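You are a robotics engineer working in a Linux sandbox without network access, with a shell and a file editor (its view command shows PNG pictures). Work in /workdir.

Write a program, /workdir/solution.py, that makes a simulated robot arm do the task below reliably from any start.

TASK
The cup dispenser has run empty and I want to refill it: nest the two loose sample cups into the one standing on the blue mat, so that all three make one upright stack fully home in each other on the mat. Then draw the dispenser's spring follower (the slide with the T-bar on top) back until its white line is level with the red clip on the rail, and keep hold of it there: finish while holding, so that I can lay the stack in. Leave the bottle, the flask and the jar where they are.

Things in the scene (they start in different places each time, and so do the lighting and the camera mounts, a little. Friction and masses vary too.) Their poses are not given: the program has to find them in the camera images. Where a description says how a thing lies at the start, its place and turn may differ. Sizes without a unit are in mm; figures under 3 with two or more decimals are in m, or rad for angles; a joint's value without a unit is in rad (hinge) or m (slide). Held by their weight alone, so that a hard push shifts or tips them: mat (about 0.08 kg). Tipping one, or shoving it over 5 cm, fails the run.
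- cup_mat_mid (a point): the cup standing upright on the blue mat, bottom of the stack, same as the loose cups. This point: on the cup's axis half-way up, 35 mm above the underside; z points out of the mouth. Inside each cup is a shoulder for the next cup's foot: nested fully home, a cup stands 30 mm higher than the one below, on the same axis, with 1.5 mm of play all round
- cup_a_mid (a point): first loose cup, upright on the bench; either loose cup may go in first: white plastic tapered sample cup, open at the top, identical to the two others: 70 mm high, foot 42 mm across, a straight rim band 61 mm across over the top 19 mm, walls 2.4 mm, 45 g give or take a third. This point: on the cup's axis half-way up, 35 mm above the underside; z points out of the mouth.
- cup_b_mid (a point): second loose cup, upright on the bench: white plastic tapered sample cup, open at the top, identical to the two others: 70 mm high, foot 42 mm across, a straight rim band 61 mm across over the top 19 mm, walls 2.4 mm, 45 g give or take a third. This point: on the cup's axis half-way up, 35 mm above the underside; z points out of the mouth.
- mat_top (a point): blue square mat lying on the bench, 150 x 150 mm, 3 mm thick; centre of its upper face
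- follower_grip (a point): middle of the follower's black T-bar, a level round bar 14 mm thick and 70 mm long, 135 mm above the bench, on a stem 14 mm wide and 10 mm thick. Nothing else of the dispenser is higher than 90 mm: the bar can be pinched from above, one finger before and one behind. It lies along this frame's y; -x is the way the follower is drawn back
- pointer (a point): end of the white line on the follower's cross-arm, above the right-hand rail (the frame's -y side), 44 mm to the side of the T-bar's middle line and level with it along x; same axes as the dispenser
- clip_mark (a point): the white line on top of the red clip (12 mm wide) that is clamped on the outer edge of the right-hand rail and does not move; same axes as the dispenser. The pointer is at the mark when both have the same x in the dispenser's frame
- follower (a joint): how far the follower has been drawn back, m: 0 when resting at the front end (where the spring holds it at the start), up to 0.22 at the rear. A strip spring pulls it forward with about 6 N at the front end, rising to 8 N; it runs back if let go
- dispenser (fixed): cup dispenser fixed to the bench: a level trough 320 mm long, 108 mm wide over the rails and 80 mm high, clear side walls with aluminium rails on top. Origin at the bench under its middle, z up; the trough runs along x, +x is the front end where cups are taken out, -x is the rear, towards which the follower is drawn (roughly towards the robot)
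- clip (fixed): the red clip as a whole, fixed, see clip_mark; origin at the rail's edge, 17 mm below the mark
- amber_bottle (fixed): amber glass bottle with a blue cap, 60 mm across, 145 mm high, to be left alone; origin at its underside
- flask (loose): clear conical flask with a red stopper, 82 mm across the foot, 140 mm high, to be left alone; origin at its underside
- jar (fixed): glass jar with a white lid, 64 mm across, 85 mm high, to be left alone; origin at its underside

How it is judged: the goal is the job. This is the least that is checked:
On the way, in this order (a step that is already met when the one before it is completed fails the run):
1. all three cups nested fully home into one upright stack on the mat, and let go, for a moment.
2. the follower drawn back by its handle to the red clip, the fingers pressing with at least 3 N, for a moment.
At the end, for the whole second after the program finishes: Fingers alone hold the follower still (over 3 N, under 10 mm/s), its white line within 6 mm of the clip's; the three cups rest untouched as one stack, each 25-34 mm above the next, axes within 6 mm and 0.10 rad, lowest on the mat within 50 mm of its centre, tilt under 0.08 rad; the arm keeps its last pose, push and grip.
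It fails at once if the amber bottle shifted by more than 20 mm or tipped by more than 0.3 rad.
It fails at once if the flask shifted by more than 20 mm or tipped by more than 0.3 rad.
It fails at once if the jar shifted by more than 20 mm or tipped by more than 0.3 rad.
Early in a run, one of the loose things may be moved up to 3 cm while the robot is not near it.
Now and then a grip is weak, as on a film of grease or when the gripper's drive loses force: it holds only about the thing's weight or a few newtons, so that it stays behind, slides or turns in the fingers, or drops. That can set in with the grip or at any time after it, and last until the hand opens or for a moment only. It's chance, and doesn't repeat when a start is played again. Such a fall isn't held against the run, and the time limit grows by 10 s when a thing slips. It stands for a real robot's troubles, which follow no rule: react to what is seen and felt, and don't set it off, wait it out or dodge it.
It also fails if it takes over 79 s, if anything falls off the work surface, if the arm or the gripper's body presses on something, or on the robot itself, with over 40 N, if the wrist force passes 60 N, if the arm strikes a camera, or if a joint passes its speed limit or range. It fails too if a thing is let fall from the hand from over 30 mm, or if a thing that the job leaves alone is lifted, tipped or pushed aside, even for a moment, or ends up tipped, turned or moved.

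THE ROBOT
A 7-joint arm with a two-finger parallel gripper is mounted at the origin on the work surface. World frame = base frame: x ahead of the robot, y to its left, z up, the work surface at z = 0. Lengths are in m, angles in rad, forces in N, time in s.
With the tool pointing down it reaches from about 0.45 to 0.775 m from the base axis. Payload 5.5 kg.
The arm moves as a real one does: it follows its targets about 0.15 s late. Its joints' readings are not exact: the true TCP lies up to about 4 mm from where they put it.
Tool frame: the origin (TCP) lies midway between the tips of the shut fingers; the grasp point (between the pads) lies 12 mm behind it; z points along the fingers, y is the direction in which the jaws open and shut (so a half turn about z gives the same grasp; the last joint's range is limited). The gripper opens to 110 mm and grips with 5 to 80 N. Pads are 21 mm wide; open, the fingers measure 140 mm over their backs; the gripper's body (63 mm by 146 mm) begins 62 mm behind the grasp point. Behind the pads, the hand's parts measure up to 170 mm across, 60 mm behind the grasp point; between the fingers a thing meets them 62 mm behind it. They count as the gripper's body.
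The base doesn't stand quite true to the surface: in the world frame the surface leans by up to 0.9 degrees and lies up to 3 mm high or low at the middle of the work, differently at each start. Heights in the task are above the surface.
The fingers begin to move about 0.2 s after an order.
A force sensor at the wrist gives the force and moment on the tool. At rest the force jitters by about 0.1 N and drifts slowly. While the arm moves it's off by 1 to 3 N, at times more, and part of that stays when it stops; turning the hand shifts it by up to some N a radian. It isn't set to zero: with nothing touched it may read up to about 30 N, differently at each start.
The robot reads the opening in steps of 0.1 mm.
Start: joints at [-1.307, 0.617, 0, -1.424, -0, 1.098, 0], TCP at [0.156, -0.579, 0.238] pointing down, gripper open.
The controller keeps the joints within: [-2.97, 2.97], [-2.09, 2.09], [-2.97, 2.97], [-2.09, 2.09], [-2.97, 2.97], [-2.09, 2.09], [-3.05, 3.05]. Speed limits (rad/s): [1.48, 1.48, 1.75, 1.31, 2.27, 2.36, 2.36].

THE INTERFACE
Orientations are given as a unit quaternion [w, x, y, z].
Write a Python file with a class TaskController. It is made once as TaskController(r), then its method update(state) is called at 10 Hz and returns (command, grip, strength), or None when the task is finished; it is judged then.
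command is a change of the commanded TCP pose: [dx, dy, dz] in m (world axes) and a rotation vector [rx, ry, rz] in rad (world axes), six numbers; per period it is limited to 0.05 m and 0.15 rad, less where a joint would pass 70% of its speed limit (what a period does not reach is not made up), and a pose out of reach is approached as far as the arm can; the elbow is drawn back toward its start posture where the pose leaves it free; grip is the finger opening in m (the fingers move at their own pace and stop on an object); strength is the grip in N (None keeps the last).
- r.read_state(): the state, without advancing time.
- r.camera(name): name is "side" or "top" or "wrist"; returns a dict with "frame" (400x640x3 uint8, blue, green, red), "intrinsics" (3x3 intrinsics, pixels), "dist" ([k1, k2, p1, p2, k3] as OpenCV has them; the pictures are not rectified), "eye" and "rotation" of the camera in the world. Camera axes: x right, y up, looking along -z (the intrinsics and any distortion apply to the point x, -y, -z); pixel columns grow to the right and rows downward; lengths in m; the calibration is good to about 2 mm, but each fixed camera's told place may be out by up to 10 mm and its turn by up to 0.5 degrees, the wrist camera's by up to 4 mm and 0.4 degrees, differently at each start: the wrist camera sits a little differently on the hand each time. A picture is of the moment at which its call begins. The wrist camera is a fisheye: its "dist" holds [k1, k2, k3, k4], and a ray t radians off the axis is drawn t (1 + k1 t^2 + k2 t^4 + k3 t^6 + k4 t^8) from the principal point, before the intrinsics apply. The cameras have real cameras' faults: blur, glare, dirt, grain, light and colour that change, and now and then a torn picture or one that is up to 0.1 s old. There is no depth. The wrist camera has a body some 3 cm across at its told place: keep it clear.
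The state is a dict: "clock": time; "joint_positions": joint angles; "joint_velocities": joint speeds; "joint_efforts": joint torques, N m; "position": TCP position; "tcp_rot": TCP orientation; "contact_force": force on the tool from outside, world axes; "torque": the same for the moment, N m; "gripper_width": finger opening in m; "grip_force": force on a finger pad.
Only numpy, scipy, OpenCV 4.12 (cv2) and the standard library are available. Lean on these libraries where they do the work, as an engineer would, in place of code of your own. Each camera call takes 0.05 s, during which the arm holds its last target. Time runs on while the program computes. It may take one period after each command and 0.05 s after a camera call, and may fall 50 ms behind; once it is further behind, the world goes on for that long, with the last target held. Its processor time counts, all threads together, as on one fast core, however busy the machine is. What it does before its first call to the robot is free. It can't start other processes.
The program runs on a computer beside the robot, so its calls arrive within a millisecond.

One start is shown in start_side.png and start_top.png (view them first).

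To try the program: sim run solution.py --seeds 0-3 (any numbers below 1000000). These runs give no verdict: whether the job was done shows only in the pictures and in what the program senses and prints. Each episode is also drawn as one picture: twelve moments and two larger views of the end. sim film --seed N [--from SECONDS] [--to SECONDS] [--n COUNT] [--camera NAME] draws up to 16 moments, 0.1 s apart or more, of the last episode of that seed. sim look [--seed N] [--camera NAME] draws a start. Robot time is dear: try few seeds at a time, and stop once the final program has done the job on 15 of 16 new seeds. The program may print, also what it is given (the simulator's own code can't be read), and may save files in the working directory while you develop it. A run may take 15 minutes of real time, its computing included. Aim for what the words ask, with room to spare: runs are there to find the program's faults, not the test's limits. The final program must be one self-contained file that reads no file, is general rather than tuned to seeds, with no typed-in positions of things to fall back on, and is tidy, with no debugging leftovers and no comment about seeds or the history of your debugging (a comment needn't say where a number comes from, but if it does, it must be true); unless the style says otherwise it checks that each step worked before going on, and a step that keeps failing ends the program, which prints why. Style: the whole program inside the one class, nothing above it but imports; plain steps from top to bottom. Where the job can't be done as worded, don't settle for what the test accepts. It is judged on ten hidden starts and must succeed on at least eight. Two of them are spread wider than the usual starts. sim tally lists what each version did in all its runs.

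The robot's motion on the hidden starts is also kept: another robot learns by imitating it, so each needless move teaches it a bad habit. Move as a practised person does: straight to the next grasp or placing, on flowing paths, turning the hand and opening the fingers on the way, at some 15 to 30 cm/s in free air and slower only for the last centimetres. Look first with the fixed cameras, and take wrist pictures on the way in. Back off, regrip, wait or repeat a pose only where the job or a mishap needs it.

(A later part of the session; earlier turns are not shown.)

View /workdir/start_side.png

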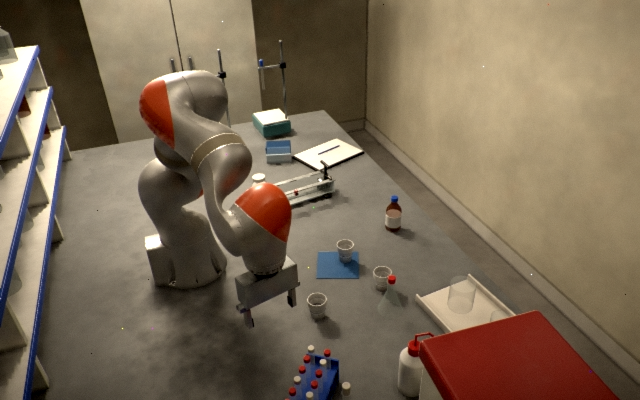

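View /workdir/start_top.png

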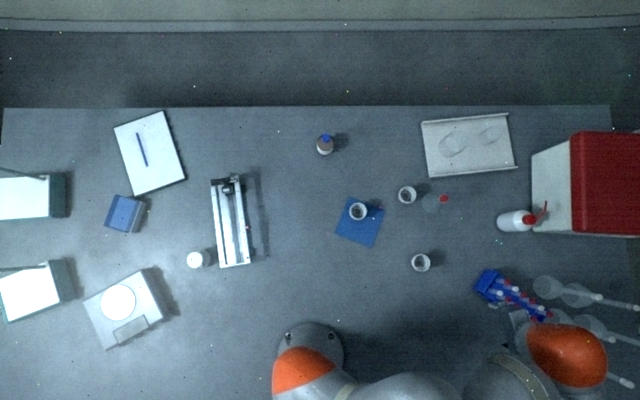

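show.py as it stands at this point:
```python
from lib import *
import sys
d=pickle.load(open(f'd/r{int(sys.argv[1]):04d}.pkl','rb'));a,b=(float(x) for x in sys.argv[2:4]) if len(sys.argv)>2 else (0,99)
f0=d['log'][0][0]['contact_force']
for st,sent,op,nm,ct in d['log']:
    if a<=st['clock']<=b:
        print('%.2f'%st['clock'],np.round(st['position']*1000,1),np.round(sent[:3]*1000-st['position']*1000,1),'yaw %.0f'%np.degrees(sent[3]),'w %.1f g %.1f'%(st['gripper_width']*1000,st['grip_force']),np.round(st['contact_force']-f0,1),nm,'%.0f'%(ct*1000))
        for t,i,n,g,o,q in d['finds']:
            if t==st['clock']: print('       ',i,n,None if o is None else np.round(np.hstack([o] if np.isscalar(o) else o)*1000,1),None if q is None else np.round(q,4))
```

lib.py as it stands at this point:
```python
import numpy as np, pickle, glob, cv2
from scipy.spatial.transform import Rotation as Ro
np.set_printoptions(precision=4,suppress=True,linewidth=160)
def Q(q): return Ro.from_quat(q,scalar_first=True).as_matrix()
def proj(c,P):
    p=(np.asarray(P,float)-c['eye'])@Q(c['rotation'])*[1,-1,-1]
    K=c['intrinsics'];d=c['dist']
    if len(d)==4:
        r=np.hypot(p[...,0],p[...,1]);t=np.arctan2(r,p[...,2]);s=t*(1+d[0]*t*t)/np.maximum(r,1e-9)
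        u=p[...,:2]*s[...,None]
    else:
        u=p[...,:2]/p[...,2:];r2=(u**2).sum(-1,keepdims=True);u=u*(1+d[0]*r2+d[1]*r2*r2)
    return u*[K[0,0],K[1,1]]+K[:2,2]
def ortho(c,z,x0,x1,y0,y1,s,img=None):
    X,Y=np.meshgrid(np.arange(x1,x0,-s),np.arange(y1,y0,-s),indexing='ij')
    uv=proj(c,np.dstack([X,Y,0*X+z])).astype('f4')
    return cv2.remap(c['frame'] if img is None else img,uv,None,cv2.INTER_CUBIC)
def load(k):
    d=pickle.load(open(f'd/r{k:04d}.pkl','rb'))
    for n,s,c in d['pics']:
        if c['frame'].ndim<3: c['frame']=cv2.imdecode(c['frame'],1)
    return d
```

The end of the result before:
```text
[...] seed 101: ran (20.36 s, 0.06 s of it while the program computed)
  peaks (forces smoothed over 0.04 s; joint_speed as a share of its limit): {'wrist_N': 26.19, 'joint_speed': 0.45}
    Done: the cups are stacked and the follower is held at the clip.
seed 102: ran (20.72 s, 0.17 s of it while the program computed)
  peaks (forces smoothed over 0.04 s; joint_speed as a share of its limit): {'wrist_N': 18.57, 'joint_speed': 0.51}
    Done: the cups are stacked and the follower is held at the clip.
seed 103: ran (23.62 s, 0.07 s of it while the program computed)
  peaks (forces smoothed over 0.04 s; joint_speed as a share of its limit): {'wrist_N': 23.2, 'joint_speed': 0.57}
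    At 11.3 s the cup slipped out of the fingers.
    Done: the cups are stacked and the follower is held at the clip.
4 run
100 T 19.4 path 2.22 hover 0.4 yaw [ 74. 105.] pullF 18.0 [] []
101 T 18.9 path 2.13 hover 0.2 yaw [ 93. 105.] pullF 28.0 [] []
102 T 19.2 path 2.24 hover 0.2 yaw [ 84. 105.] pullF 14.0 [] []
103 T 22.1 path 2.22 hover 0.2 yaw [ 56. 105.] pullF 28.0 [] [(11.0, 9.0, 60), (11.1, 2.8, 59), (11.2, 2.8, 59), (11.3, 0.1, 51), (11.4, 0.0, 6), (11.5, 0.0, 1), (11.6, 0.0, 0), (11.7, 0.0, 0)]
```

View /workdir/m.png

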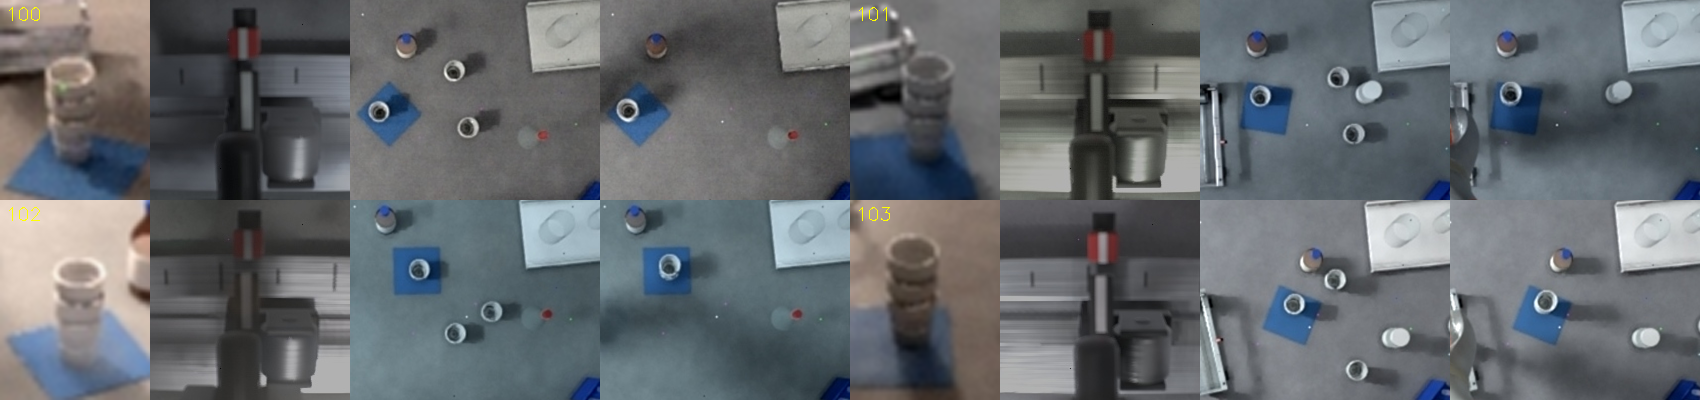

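```bash
cd /workdir && python3 show.py 103 10.2 14.5; echo; python3 show.py 101 15.5 19
```

```text
10.28 [ 636.9 -306.    74.4] [  0.1   0.1 -22.7] yaw 56 w 88.1 g 0.0 [-1.  -2.2  0.2] pick/reach_in 0
10.38 [ 636.9 -305.9   63. ] [  0.1  -0.  -13. ] yaw 56 w 88.1 g 0.0 [-0.4  0.3 -1. ] pick/reach_in 0
10.47 [ 636.9 -305.9   55.4] [ 0.1 -0.  -5.4] yaw 56 w 88.1 g 0.0 [-0.6 -0.6 -1.9] pick/close_fingers 1
10.57 [ 636.9 -305.9   51.7] [ 0.1 -0.1 -1.7] yaw 56 w 88.1 g 0.0 [-0.3 -0.3 -0.7] pick/close_fingers 0
10.68 [ 636.9 -305.9   50.4] [ 0.1 -0.  -0.4] yaw 56 w 88.1 g 0.0 [-0.8 -0.7 -0.1] pick/close_fingers 0
10.78 [ 637.  -305.9   50.1] [ 0.  -0.  -0.1] yaw 56 w 62.0 g 1.7 [-0.1 -0.9  0.6] pick/close_fingers 0
10.88 [ 637.  -306.    50.1] [-0.   0.   4.1] yaw 56 w 61.6 g 10.0 [-1.  -0.6  2.3] nest/travel/move 26
10.97 [ 636.9 -305.9   50.4] [ 0.1 -0.  12.3] yaw 56 w 59.5 g 9.0 [-0.4 -0.9 -0.5] nest/travel/move 1
11.07 [ 636.9 -305.9   53.4] [ 0.1 -0.1 22. ] yaw 56 w 59.4 g 2.8 [-0.4 -0.9 -1.7] nest/travel/move 0
11.18 [ 636.9 -305.9   60.3] [ 0.1 -0.1 32.2] yaw 56 w 59.4 g 2.8 [-0.1 -0.4 -0.6] nest/travel/move 0
11.28 [ 636.9 -305.9   71.3] [ 0.  -0.  38.2] yaw 56 w 50.7 g 0.1 [ 0.5 -1.8 -1.3] take_stock/move 0
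11.38 [ 637.  -306.    86.2] [-0.1  0.  40.3] yaw 56 w 6.3 g 0.0 [-1.5  0.8 -0.1] take_stock/move 1
11.47 [ 637.1 -306.   102.5] [-0.2  0.1 38.2] yaw 56 w 0.7 g 0.0 [-0.3 -0.4 -1.5] take_stock/move 0
11.57 [ 637.2 -306.   119.1] [-0.2  0.1 31.6] yaw 56 w 0.4 g 0.0 [-1.6  1.   0.2] take_stock/settle 0
11.68 [ 637.2 -306.   133.9] [-0.2  0.1 22.5] yaw 56 w 0.4 g 0.0 [-0.8 -1.2 -0.9] take_stock/settle 0
11.78 [ 637.1 -306.   145.4] [-0.6  0.3 15.8] yaw 56 w 0.4 g 0.0 [-0.8 -1.6  0.4] take_stock/move 25
        36 find_rim [ 628.9 -300.5   69.6] None
11.93 [ 637. -306.  155.] [-2.   1.3  3.2] yaw 56 w 0.4 g 0.0 [-0.5 -0.9 -0.7] pick/travel/move 52
        37 find_rim [ 628.8 -300.6   70.3] None
        38 find_rim [ 628.8 -300.6   70.3] None
12.12 [ 636.5 -305.7  160.3] [-3.2  2.1 -5.5] yaw 56 w 26.5 g 0.0 [-0.1 -0.7  0.3] pick/travel/move 34
        39 find_rim [ 628.8 -300.7   70.6] None
12.28 [ 635.2 -304.8  158.3] [ -3.5   2.3 -11.2] yaw 56 w 80.6 g 0.0 [-0.  -0.4  0.3] pick/line_up 36
        40 find_rim [ 628.9 -300.6   70.5] None
12.43 [ 633.6 -303.7  154.7] [ -3.2   2.1 -22.7] yaw 56 w 87.6 g 0.0 [ 0.5 -0.2  1.4] pick/line_up 16
        41 find_rim [ 628.7 -300.7   70.6] None
12.57 [ 632.  -302.7  147.2] [ -1.8   1.1 -28.3] yaw 56 w 88.1 g 0.0 [ 0.2 -1.   2.2] pick/line_up 57
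        42 find_rim [ 628.6 -300.7   70.8] None
12.72 [ 630.8 -301.9  134. ] [ -0.5   0.3 -28.5] yaw 56 w 88.1 g 0.0 [-0.3 -0.3  0.9] pick/line_up 32
        43 find_rim [ 628.7 -300.9   71.1] None
12.88 [ 630.4 -301.7  120.7] [ -0.2   0.  -28.6] yaw 56 w 88.1 g 0.0 [-1.8 -0.3  1.2] pick/reach_in 30
        44 find_rim [ 628.6 -300.9   71.1] None
13.03 [ 630.3 -301.7  107.3] [ -0.1  -0.  -28.6] yaw 56 w 88.1 g 0.0 [-0.3 -0.8  0.1] pick/reach_in 0
13.12 [ 630.4 -301.7   96.7] [ -0.2   0.  -28.9] yaw 56 w 88.1 g 0.0 [-0.3 -1.5  1. ] pick/reach_in 2
13.22 [ 630.3 -301.7   84.3] [ -0.2  -0.  -26.7] yaw 56 w 88.1 g 0.0 [-2.4 -0.5 -0.5] pick/reach_in 0
13.32 [ 630.2 -301.7   72.7] [ -0.1  -0.  -21.1] yaw 56 w 88.1 g 0.0 [ 1.2 -0.8 -0.5] pick/reach_in 1
13.43 [ 630.1 -301.7   62.4] [ -0.   -0.  -12.5] yaw 56 w 88.1 g 0.0 [-1.  -0.6 -1.3] pick/reach_in 0
13.53 [ 630.  -301.7   55.2] [ 0.1 -0.  -5.3] yaw 56 w 88.1 g 0.0 [-1.8 -0.9 -0.5] pick/close_fingers 48
13.68 [ 630.  -301.7   50.8] [ 0.1 -0.  -0.9] yaw 56 w 88.1 g 0.0 [-0.7 -1.3 -0. ] pick/close_fingers 0
13.78 [ 630.1 -301.7   50.1] [ 0.  -0.  -0.2] yaw 56 w 88.1 g 0.0 [-0.5 -1.2 -0.3] pick/close_fingers 0
13.88 [ 630.1 -301.7   50. ] [ 0. -0. -0.] yaw 56 w 62.0 g 0.0 [-0.5 -1.  -0.2] pick/close_fingers 1
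13.97 [ 630.1 -301.8   50. ] [-0.   0.   4.2] yaw 56 w 59.5 g 10.0 [-0.8 -0.8  1. ] nest/travel/move 11
14.07 [ 630.  -301.7   50.3] [ 0.1 -0.  12.3] yaw 56 w 59.5 g 10.0 [-1.  -0.6 -1.6] nest/travel/move 0
14.18 [ 630.  -301.7   53.4] [ 0.1 -0.  22. ] yaw 56 w 59.5 g 10.0 [-0.4 -0.9 -2.2] nest/travel/move 0
14.28 [ 630.  -301.7   60.2] [ 0.1 -0.1 32.2] yaw 56 w 59.5 g 10.0 [-1.  -0.8 -2.2] nest/travel/move 0
14.38 [ 630.  -301.7   71.2] [ 0.1 -0.  38.2] yaw 56 w 59.5 g 10.0 [-1.1 -1.1 -1.2] nest/travel/move 0
14.47 [ 630.1 -301.8   86.1] [-0.  -0.  40.4] yaw 56 w 59.5 g 10.0 [-0.9 -0.9 -1.8] nest/travel/move 0

15.56 [578.9  95.9 193.9] [  3.4  13.4 -15.9] yaw 93 w 60.9 g 0.0 [-0.1  0.7  0.9] grip_bar/line_up 32
        28 find_bar [584.6 111.5 135. ] None
        28 rail_heading [70.4] None
        28 find_clip [423.1  99.1 135. ] None
15.71 [580.6 105.1 188.3] [  1.8   5.  -20.5] yaw 94 w 60.0 g 0.0 [0.8 0.4 0.9] grip_bar/line_up 35
        29 find_bar [584.7 110.5 135. ] None
        29 rail_heading [70.4] None
        29 find_clip [422.6  98.8 135. ] None
15.86 [582.  108.6 179.2] [  0.5   2.4 -21.6] yaw 94 w 60.0 g 0.0 [-0.2 -0.4  0.9] grip_bar/reach_in 171
        30 find_bar [583.1 112.1 135. ] None
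        30 rail_heading [70.4] None
        30 find_clip [423.6  99.3 135. ] None
16.01 [582.4 109.9 169.1] [  0.2   1.4 -21.9] yaw 94 w 60.0 g 0.0 [ 0.4 -0.4 -0.5] grip_bar/reach_in 0
16.11 [582.6 110.6 161. ] [  0.1   0.7 -23.5] yaw 94 w 60.0 g 0.0 [0.3 0.1 0.6] grip_bar/reach_in 1
16.21 [582.6 111.1 151.4] [  0.1   0.4 -23.6] yaw 94 w 60.0 g 0.0 [0.9 0.2 0.1] grip_bar/reach_in 0
16.31 [582.7 111.3 141.6] [ -0.    0.3 -19.3] yaw 94 w 60.0 g 0.0 [1.1 1.5 0.9] grip_bar/reach_in 0
16.41 [582.7 111.4 132.3] [ -0.    0.2 -11.3] yaw 94 w 60.0 g 0.0 [-0.5  1.1 -0.3] grip_bar/close_fingers 0
16.51 [582.6 111.5 125.6] [ 0.1  0.1 -4.6] yaw 94 w 60.0 g 0.0 [-0.3  0.7 -0.3] grip_bar/close_fingers 0
16.61 [582.6 111.5 122.4] [ 0.1  0.  -1.4] yaw 94 w 60.0 g 0.0 [-0.1  0.3  0.2] grip_bar/close_fingers 1
16.71 [582.6 111.5 121.4] [ 0.   0.  -0.4] yaw 94 w 34.1 g 0.0 [ 0.3  0.2 -0.1] grip_bar/close_fingers 0
16.81 [583.  111.6 121.2] [-0.3 -0.  -0.2] yaw 94 w 13.7 g 12.0 [ 6.8  0.7 -1.1] grip_bar/close_fingers 0
16.91 [583.1 111.6 121.2] [-6.3 -0.4 -0.2] yaw 94 w 13.7 g 12.0 [5.9 0.6 0.1] pull_to_clip 22
        31 find_pointer [583.1 112.6 135. ] None
        31 find_clip [423.7  98.4 135. ] None
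17.06 [582.5 111.6 121.2] [-17.5  -1.3  -0.2] yaw 94 w 13.7 g 12.0 [ 7.6  1.2 -0.8] pull_to_clip 19
        32 find_pointer [582.5 112.6 135. ] None
        32 find_clip [422.7  98.3 135. ] None
17.21 [577.3 111.3 121.1] [-30.4  -2.2  -0.1] yaw 94 w 13.7 g 12.0 [ 9.2  2.3 -3.2] pull_to_clip 16
        33 find_pointer [577.1 113.3 135. ] None
        33 find_clip [422.7  98.3 135. ] None
17.36 [566.1 110.6 121. ] [-43.9  -3.3  -0.1] yaw 94 w 13.7 g 12.0 [10.4  3.1 -9.9] pull_to_clip 18
        34 find_pointer [566.1 111.6 135. ] None
        34 find_clip [422.6  99.3 135. ] None
17.51 [548.7 109.5 120.8] [-51.7  -3.9  -0.1] yaw 94 w 13.7 g 12.0 [ 11.4   6.6 -17.1] pull_to_clip 21
        35 find_pointer [548.6 110.5 135. ] None
        35 find_clip [421.7  98.2 135. ] None
17.66 [525.4 108.  120.5] [-52.2  -4.1  -0.1] yaw 94 w 13.7 g 12.0 [ 11.3   8.9 -23.6] pull_to_clip 22
        36 find_pointer [525.4 109.  135. ] None
        36 find_clip [421.6  99.2 135. ] None
17.81 [500.7 106.4 120.4] [-47.4  -3.8  -0.3] yaw 94 w 13.7 g 12.0 [ 11.   10.2 -21.2] pull_to_clip 19
        37 find_pointer [500.7 107.4 135. ] None
        37 find_clip [420.6  99.1 135. ] None
17.96 [477.1 104.9 120.2] [-39.1  -3.2  -0.3] yaw 94 w 13.7 g 12.0 [  9.5  11.  -23.6] pull_to_clip 11
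        38 find_pointer [477.1 105.9 135. ] None
        38 find_clip [420.6  99.1 135. ] None
18.11 [457.  103.6 119.9] [-28.4  -2.5  -0.4] yaw 94 w 13.7 g 12.0 [  9.4  11.9 -21.2] pull_to_clip 14
        39 find_pointer [456.9 104.6 135. ] None
        39 find_clip [419.6  99.1 135. ] None
18.26 [441.2 102.5 119.7] [-17.6  -1.7  -0.4] yaw 94 w 13.7 g 12.0 [  7.9  14.3 -20.8] pull_to_clip 15
        40 find_pointer [441.2 102.5 135. ] None
        40 find_clip [419.6  99.1 135. ] None
18.41 [431.  101.9 119.5] [-10.2  -1.1  -0.4] yaw 94 w 13.7 g 12.0 [  8.2  13.1 -16.9] pull_to_clip 17
        41 find_pointer [430.9 102.9 135. ] None
        41 find_clip [419.6  99.1 135. ] None
18.56 [425.3 101.6 119.3] [-5.  -0.7 -0.4] yaw 94 w 13.7 g 12.0 [  8.6  10.4 -12.2] pull_to_clip 17
        42 find_pointer [424.5  98.5 135. ] None
        42 find_clip [419.6  99.1 135. ] None
18.71 [422.3 101.4 119.2] [-2.  -0.5 -0.3] yaw 94 w 13.7 g 12.0 [ 7.8 10.4 -6. ] pull_to_clip 19
        43 find_pointer [421.5  98.4 135. ] None
        43 find_clip [419.6  99.1 135. ] None
18.86 [421.2 101.4 119.2] [-1.  -0.5 -0.3] yaw 94 w 13.7 g 12.0 [ 7.8  9.1 -2. ]  18
        44 find_pointer [421.4  98.4 135. ] None
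        44 find_clip [419.6  99.1 135. ] None
```

```bash
cd /workdir && sim run solution.py --seeds 104-109; sim film --help | head -20
```

```text
seed 104: ran (19.19 s, 0.14 s of it while the program computed)
  peaks (forces smoothed over 0.04 s; joint_speed as a share of its limit): {'wrist_N': 17.31, 'joint_speed': 0.46}
  printed:
    Done: the cups are stacked and the follower is held at the clip.
seed 105: ran (19.87 s, 0.12 s of it while the program computed)
  peaks (forces smoothed over 0.04 s; joint_speed as a share of its limit): {'wrist_N': 18.62, 'joint_speed': 0.59}
  printed:
    Done: the cups are stacked and the follower is held at the clip.
seed 106: ran (20.27 s, 0.17 s of it while the program computed)
  peaks (forces smoothed over 0.04 s; joint_speed as a share of its limit): {'wrist_N': 26.26, 'joint_speed': 0.53}
  printed:
    Done: the cups are stacked and the follower is held at the clip.
seed 107: ran (20.79 s, 0.09 s of it while the program computed)
  peaks (forces smoothed over 0.04 s; joint_speed as a share of its limit): {'wrist_N': 18.75, 'joint_speed': 0.46}
  printed:
    Done: the cups are stacked and the follower is held at the clip.
seed 108: ran (19.35 s)
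  peaks (forces smoothed over 0.04 s; joint_speed as a share of its limit): {'wrist_N': 27.38, 'joint_speed': 0.44}
  printed:
    Done: the cups are stacked and the follower is held at the clip.
seed 109: ran (20.8 s)
  peaks (forces smoothed over 0.04 s; joint_speed as a share of its limit): {'wrist_N': 22.41, 'joint_speed': 0.61}
  printed:
    Done: the cups are stacked and the follower is held at the clip.
seed 104 drawn, picture: /workdir/pics/film_106_104.png
seed 105 drawn, picture: /workdir/pics/film_106_105.png
seed 106 drawn, picture: /workdir/pics/film_106_106.png
seed 107 drawn, picture: /workdir/pics/film_106_107.png
seed 108 drawn, picture: /workdir/pics/film_106_108.png
seed 109 drawn, picture: /workdir/pics/film_106_109.png
6 run
usage: sim film [-h] [--seed SEED] [--from START] [--to STOP] [--n N]
                [--camera CAMERA]

options:
  -h, --help       show this help message and exit
  --seed SEED
  --from START
  --to STOP
  --n N
  --camera CAMERA
```

View /workdir/pics/film_106_104.png

```bash
cd /workdir && sim film --seed 104 --from 19 --n 1 --camera wrist; python3 -c "
import cv2;print(cv2.imread('pics/film_106_104.png').shape)"
```

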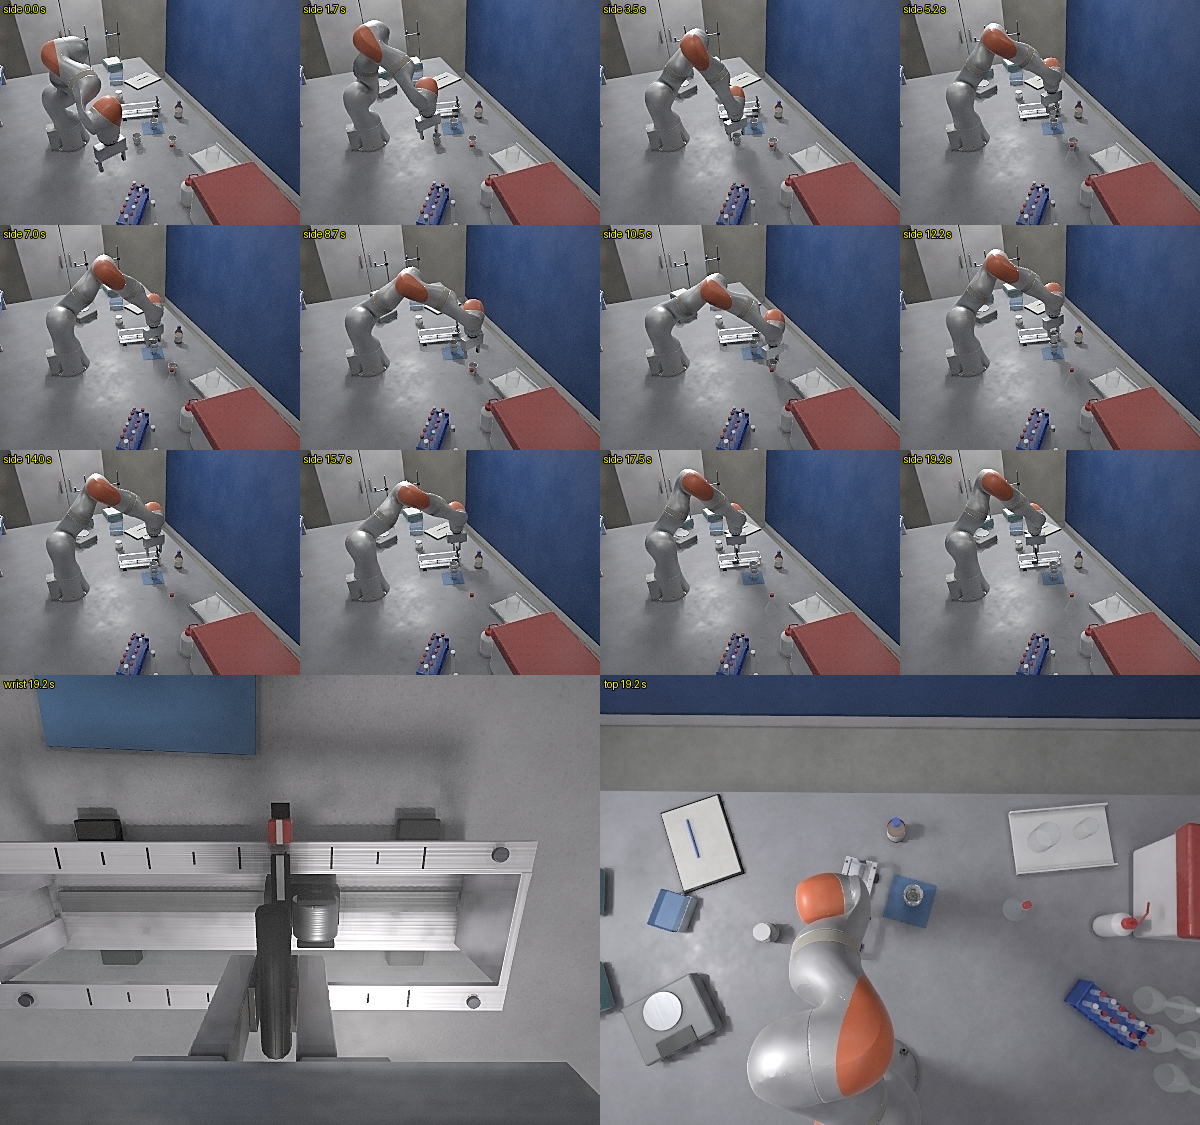

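```text
picture: /workdir/pics/part_8_104.png
(1125, 1200, 3)
```

```bash
cd /workdir && sim run solution.py --seeds 110-115 | grep -v "drawn\|printed"; cat > sheet.py <<'E'
import cv2,glob,sys,numpy as np,os
ims=[]
for k in sys.argv[1:]:
    f=max(glob.glob(f'pics/film_*_{k}.png'),key=os.path.getmtime);p=cv2.imread(f)
    a=cv2.resize(p[520:630,990:1110],(300,275),interpolation=cv2.INTER_CUBIC)
    w=cv2.resize(p[770:990,210:370],(200,275));t=cv2.resize(p[800:1020,820:1060],(300,275))
    im=np.hstack([a,w,t]);cv2.putText(im,k,(5,20),0,.6,(0,255,255));ims.append(im)
cv2.imwrite('m.png',np.vstack([np.hstack(ims[i:i+2]) for i in range(0,len(ims),2)]))
E
python3 sheet.py $(seq 104 115); sim tally | tail -3
```

View /workdir/m.png

```text
seed 110: ran (20.0 s, 0.3 s of it while the program computed)
  peaks (forces smoothed over 0.04 s; joint_speed as a share of its limit): {'wrist_N': 28.67, 'joint_speed': 0.46}
    Done: the cups are stacked and the follower is held at the clip.
seed 111: ran (20.56 s, 0.56 s of it while the program computed)
  peaks (forces smoothed over 0.04 s; joint_speed as a share of its limit): {'wrist_N': 19.73, 'joint_speed': 0.51}
    Done: the cups are stacked and the follower is held at the clip.
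seed 112: ran (20.86 s, 0.06 s of it while the program computed)
  peaks (forces smoothed over 0.04 s; joint_speed as a share of its limit): {'wrist_N': 24.94, 'joint_speed': 0.58}
    Done: the cups are stacked and the follower is held at the clip.
seed 113: ran (20.55 s, 0.3 s of it while the program computed)
  peaks (forces smoothed over 0.04 s; joint_speed as a share of its limit): {'wrist_N': 21.75, 'joint_speed': 0.51}
    Done: the cups are stacked and the follower is held at the clip.
seed 114: ran (20.75 s)
  peaks (forces smoothed over 0.04 s; joint_speed as a share of its limit): {'wrist_N': 23.03, 'joint_speed': 0.44}
    Done: the cups are stacked and the follower is held at the clip.
seed 115: ran (21.9 s)
  peaks (forces smoothed over 0.04 s; joint_speed as a share of its limit): {'wrist_N': 18.89, 'joint_speed': 0.46}
    Done: the cups are stacked and the follower is held at the clip.
6 run
version 16, f_base.py: 2 runs, on seeds 12,17; peak wrist force 27 N, highest fall 52 mm, largest shift of a thing to be left alone 0 mm
version 17, dev.py: 4 runs, on seeds 100-103; peak wrist force 26 N, highest fall 0 mm, largest shift of a thing to be left alone 0 mm
version 18, solution.py as it stands: 12 runs, on seeds 104-115; peak wrist force 29 N, highest fall 0 mm, largest shift of a thing to be left alone 0 mm
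```

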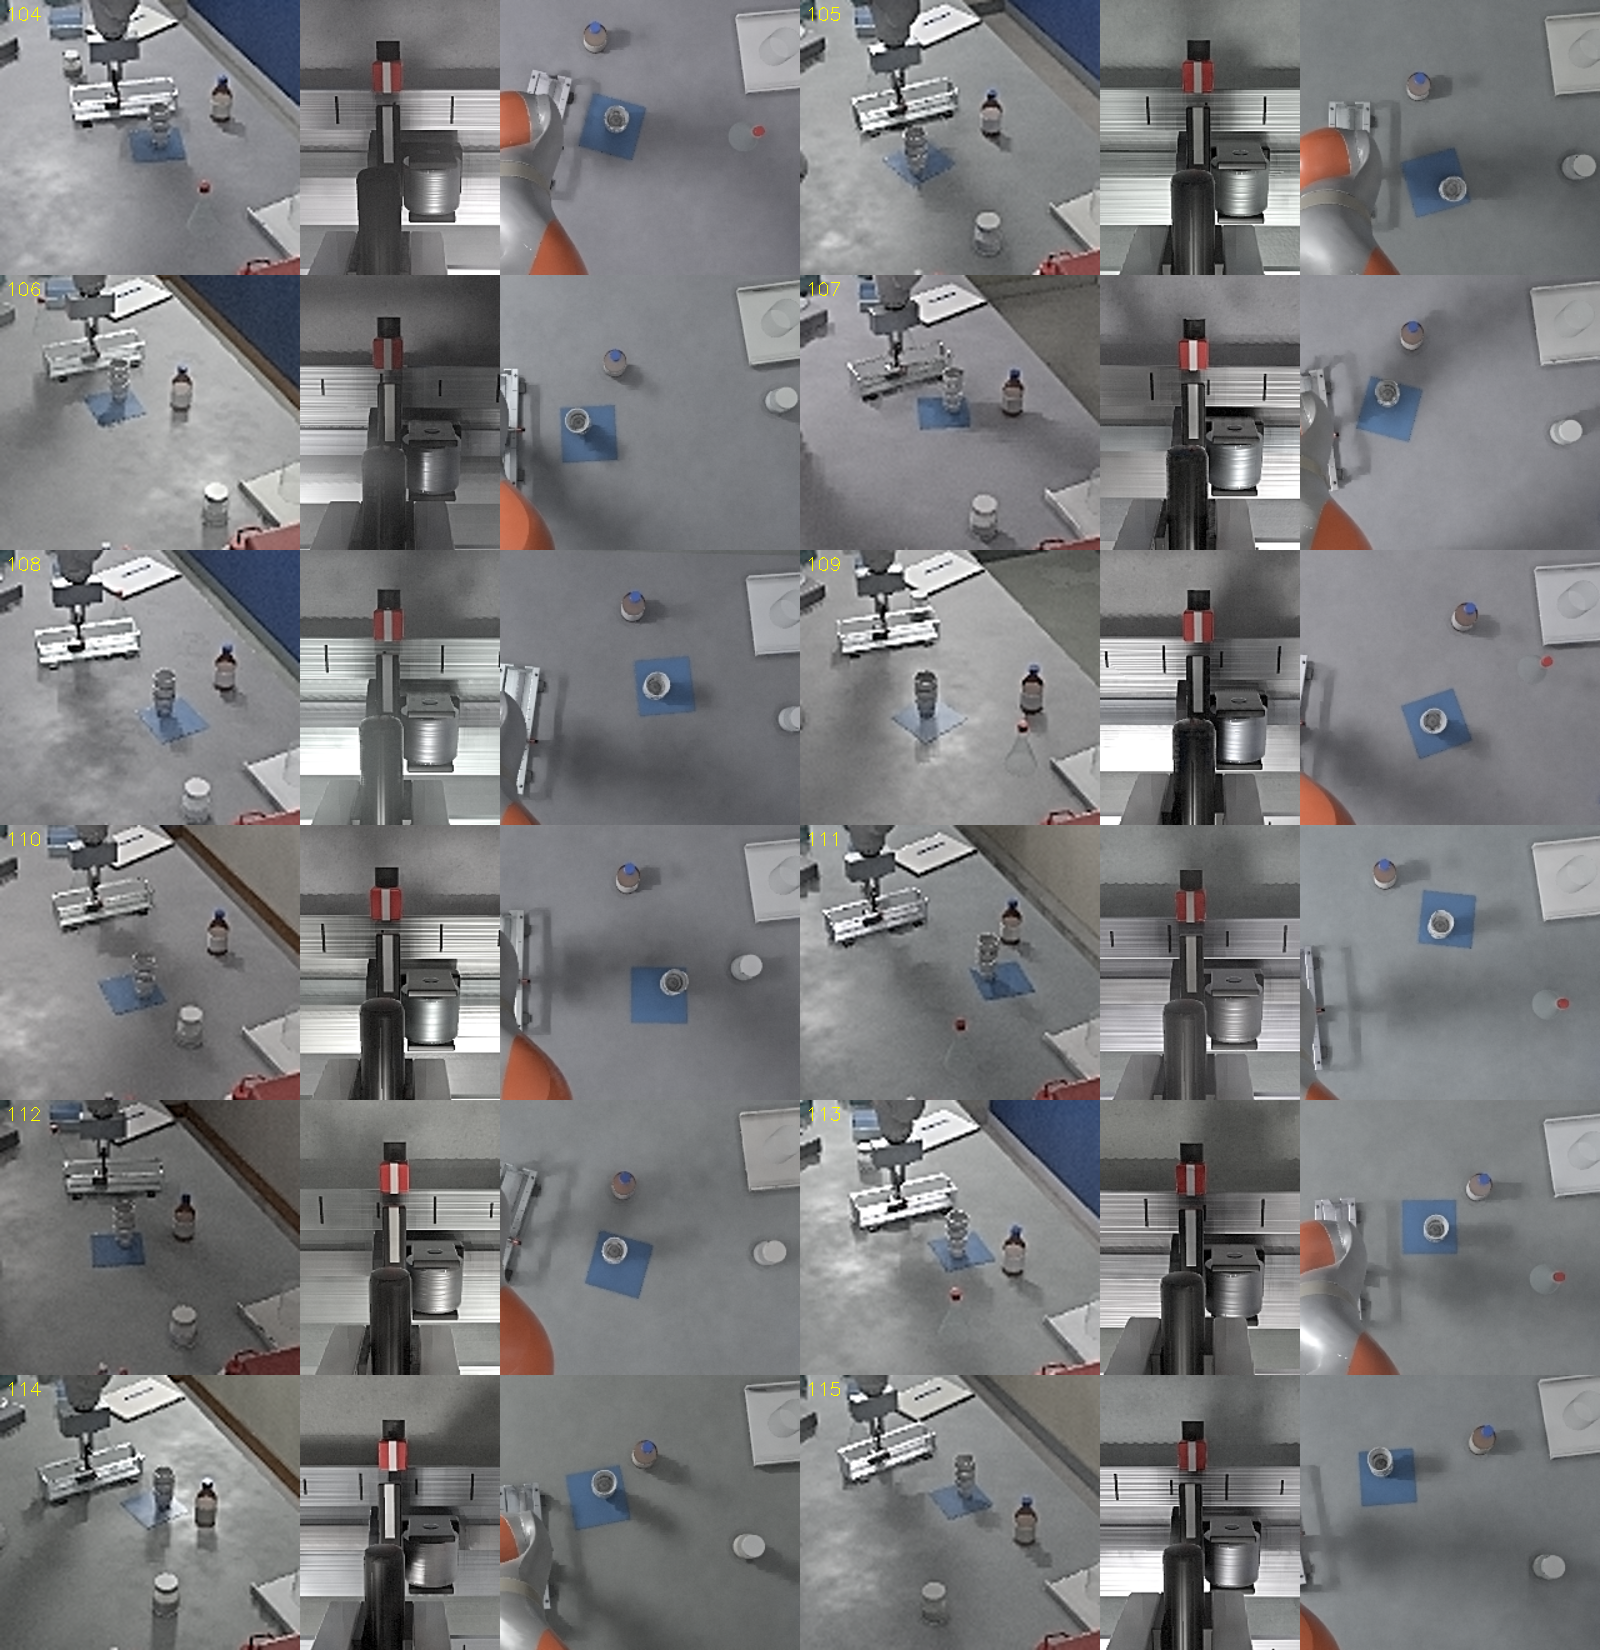

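```bash
cd /workdir && a=$(sim film --seed 110 --from 0 --to 20 --n 2 --camera top | awk '{print $2}'); python3 - <<E
import cv2,numpy as np
from lib import *
p=cv2.imread("$a");print(p.shape)
cv2.imwrite('m.png',cv2.resize(p,None,fx=1.4,fy=1.4,interpolation=cv2.INTER_CUBIC))
c=load(100)['pics'][0][2];print(c['eye'],c['intrinsics'])
E
```

View /workdir/m.png

```text
(450, 1200, 3)
[ 0.4041 -0.0714  1.3363] [[354.7667   0.     319.5   ]
 [  0.     354.7667 199.5   ]
 [  0.       0.       1.    ]]
```

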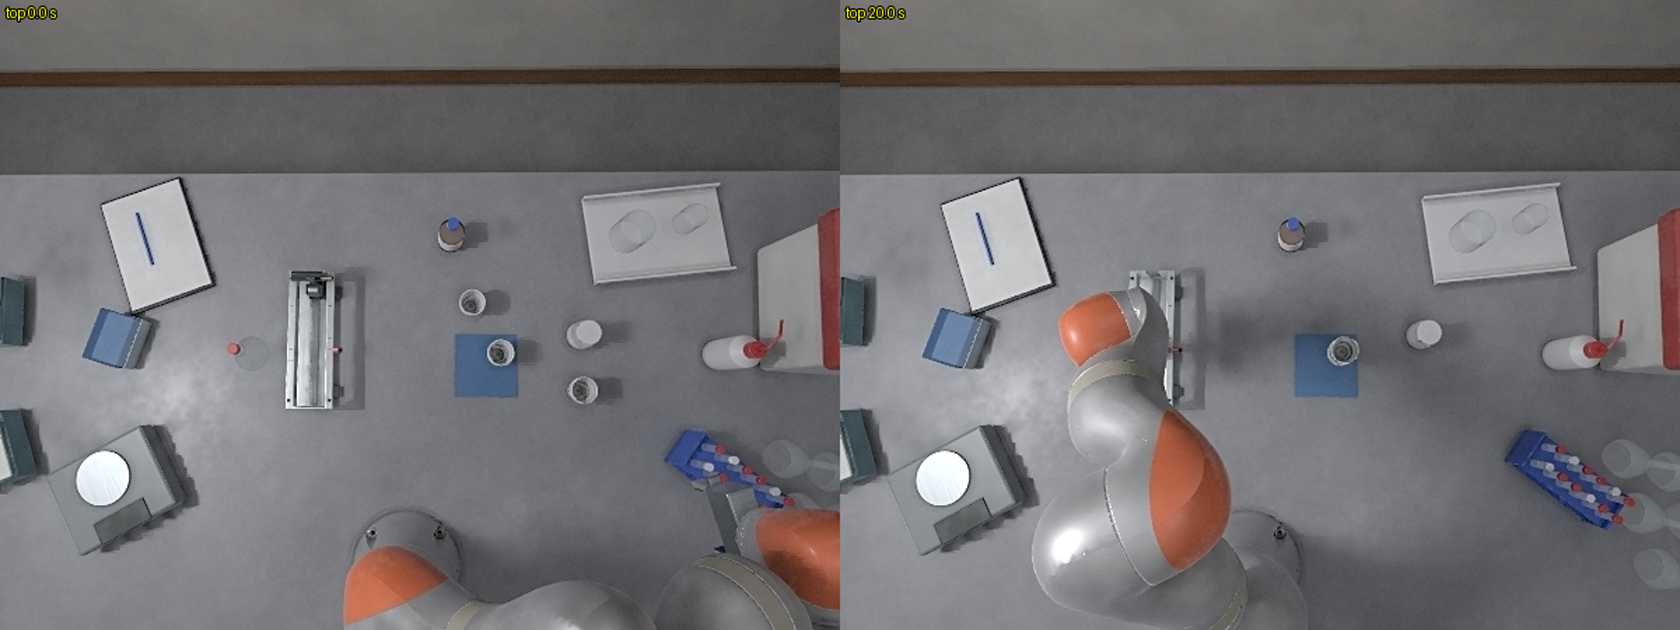

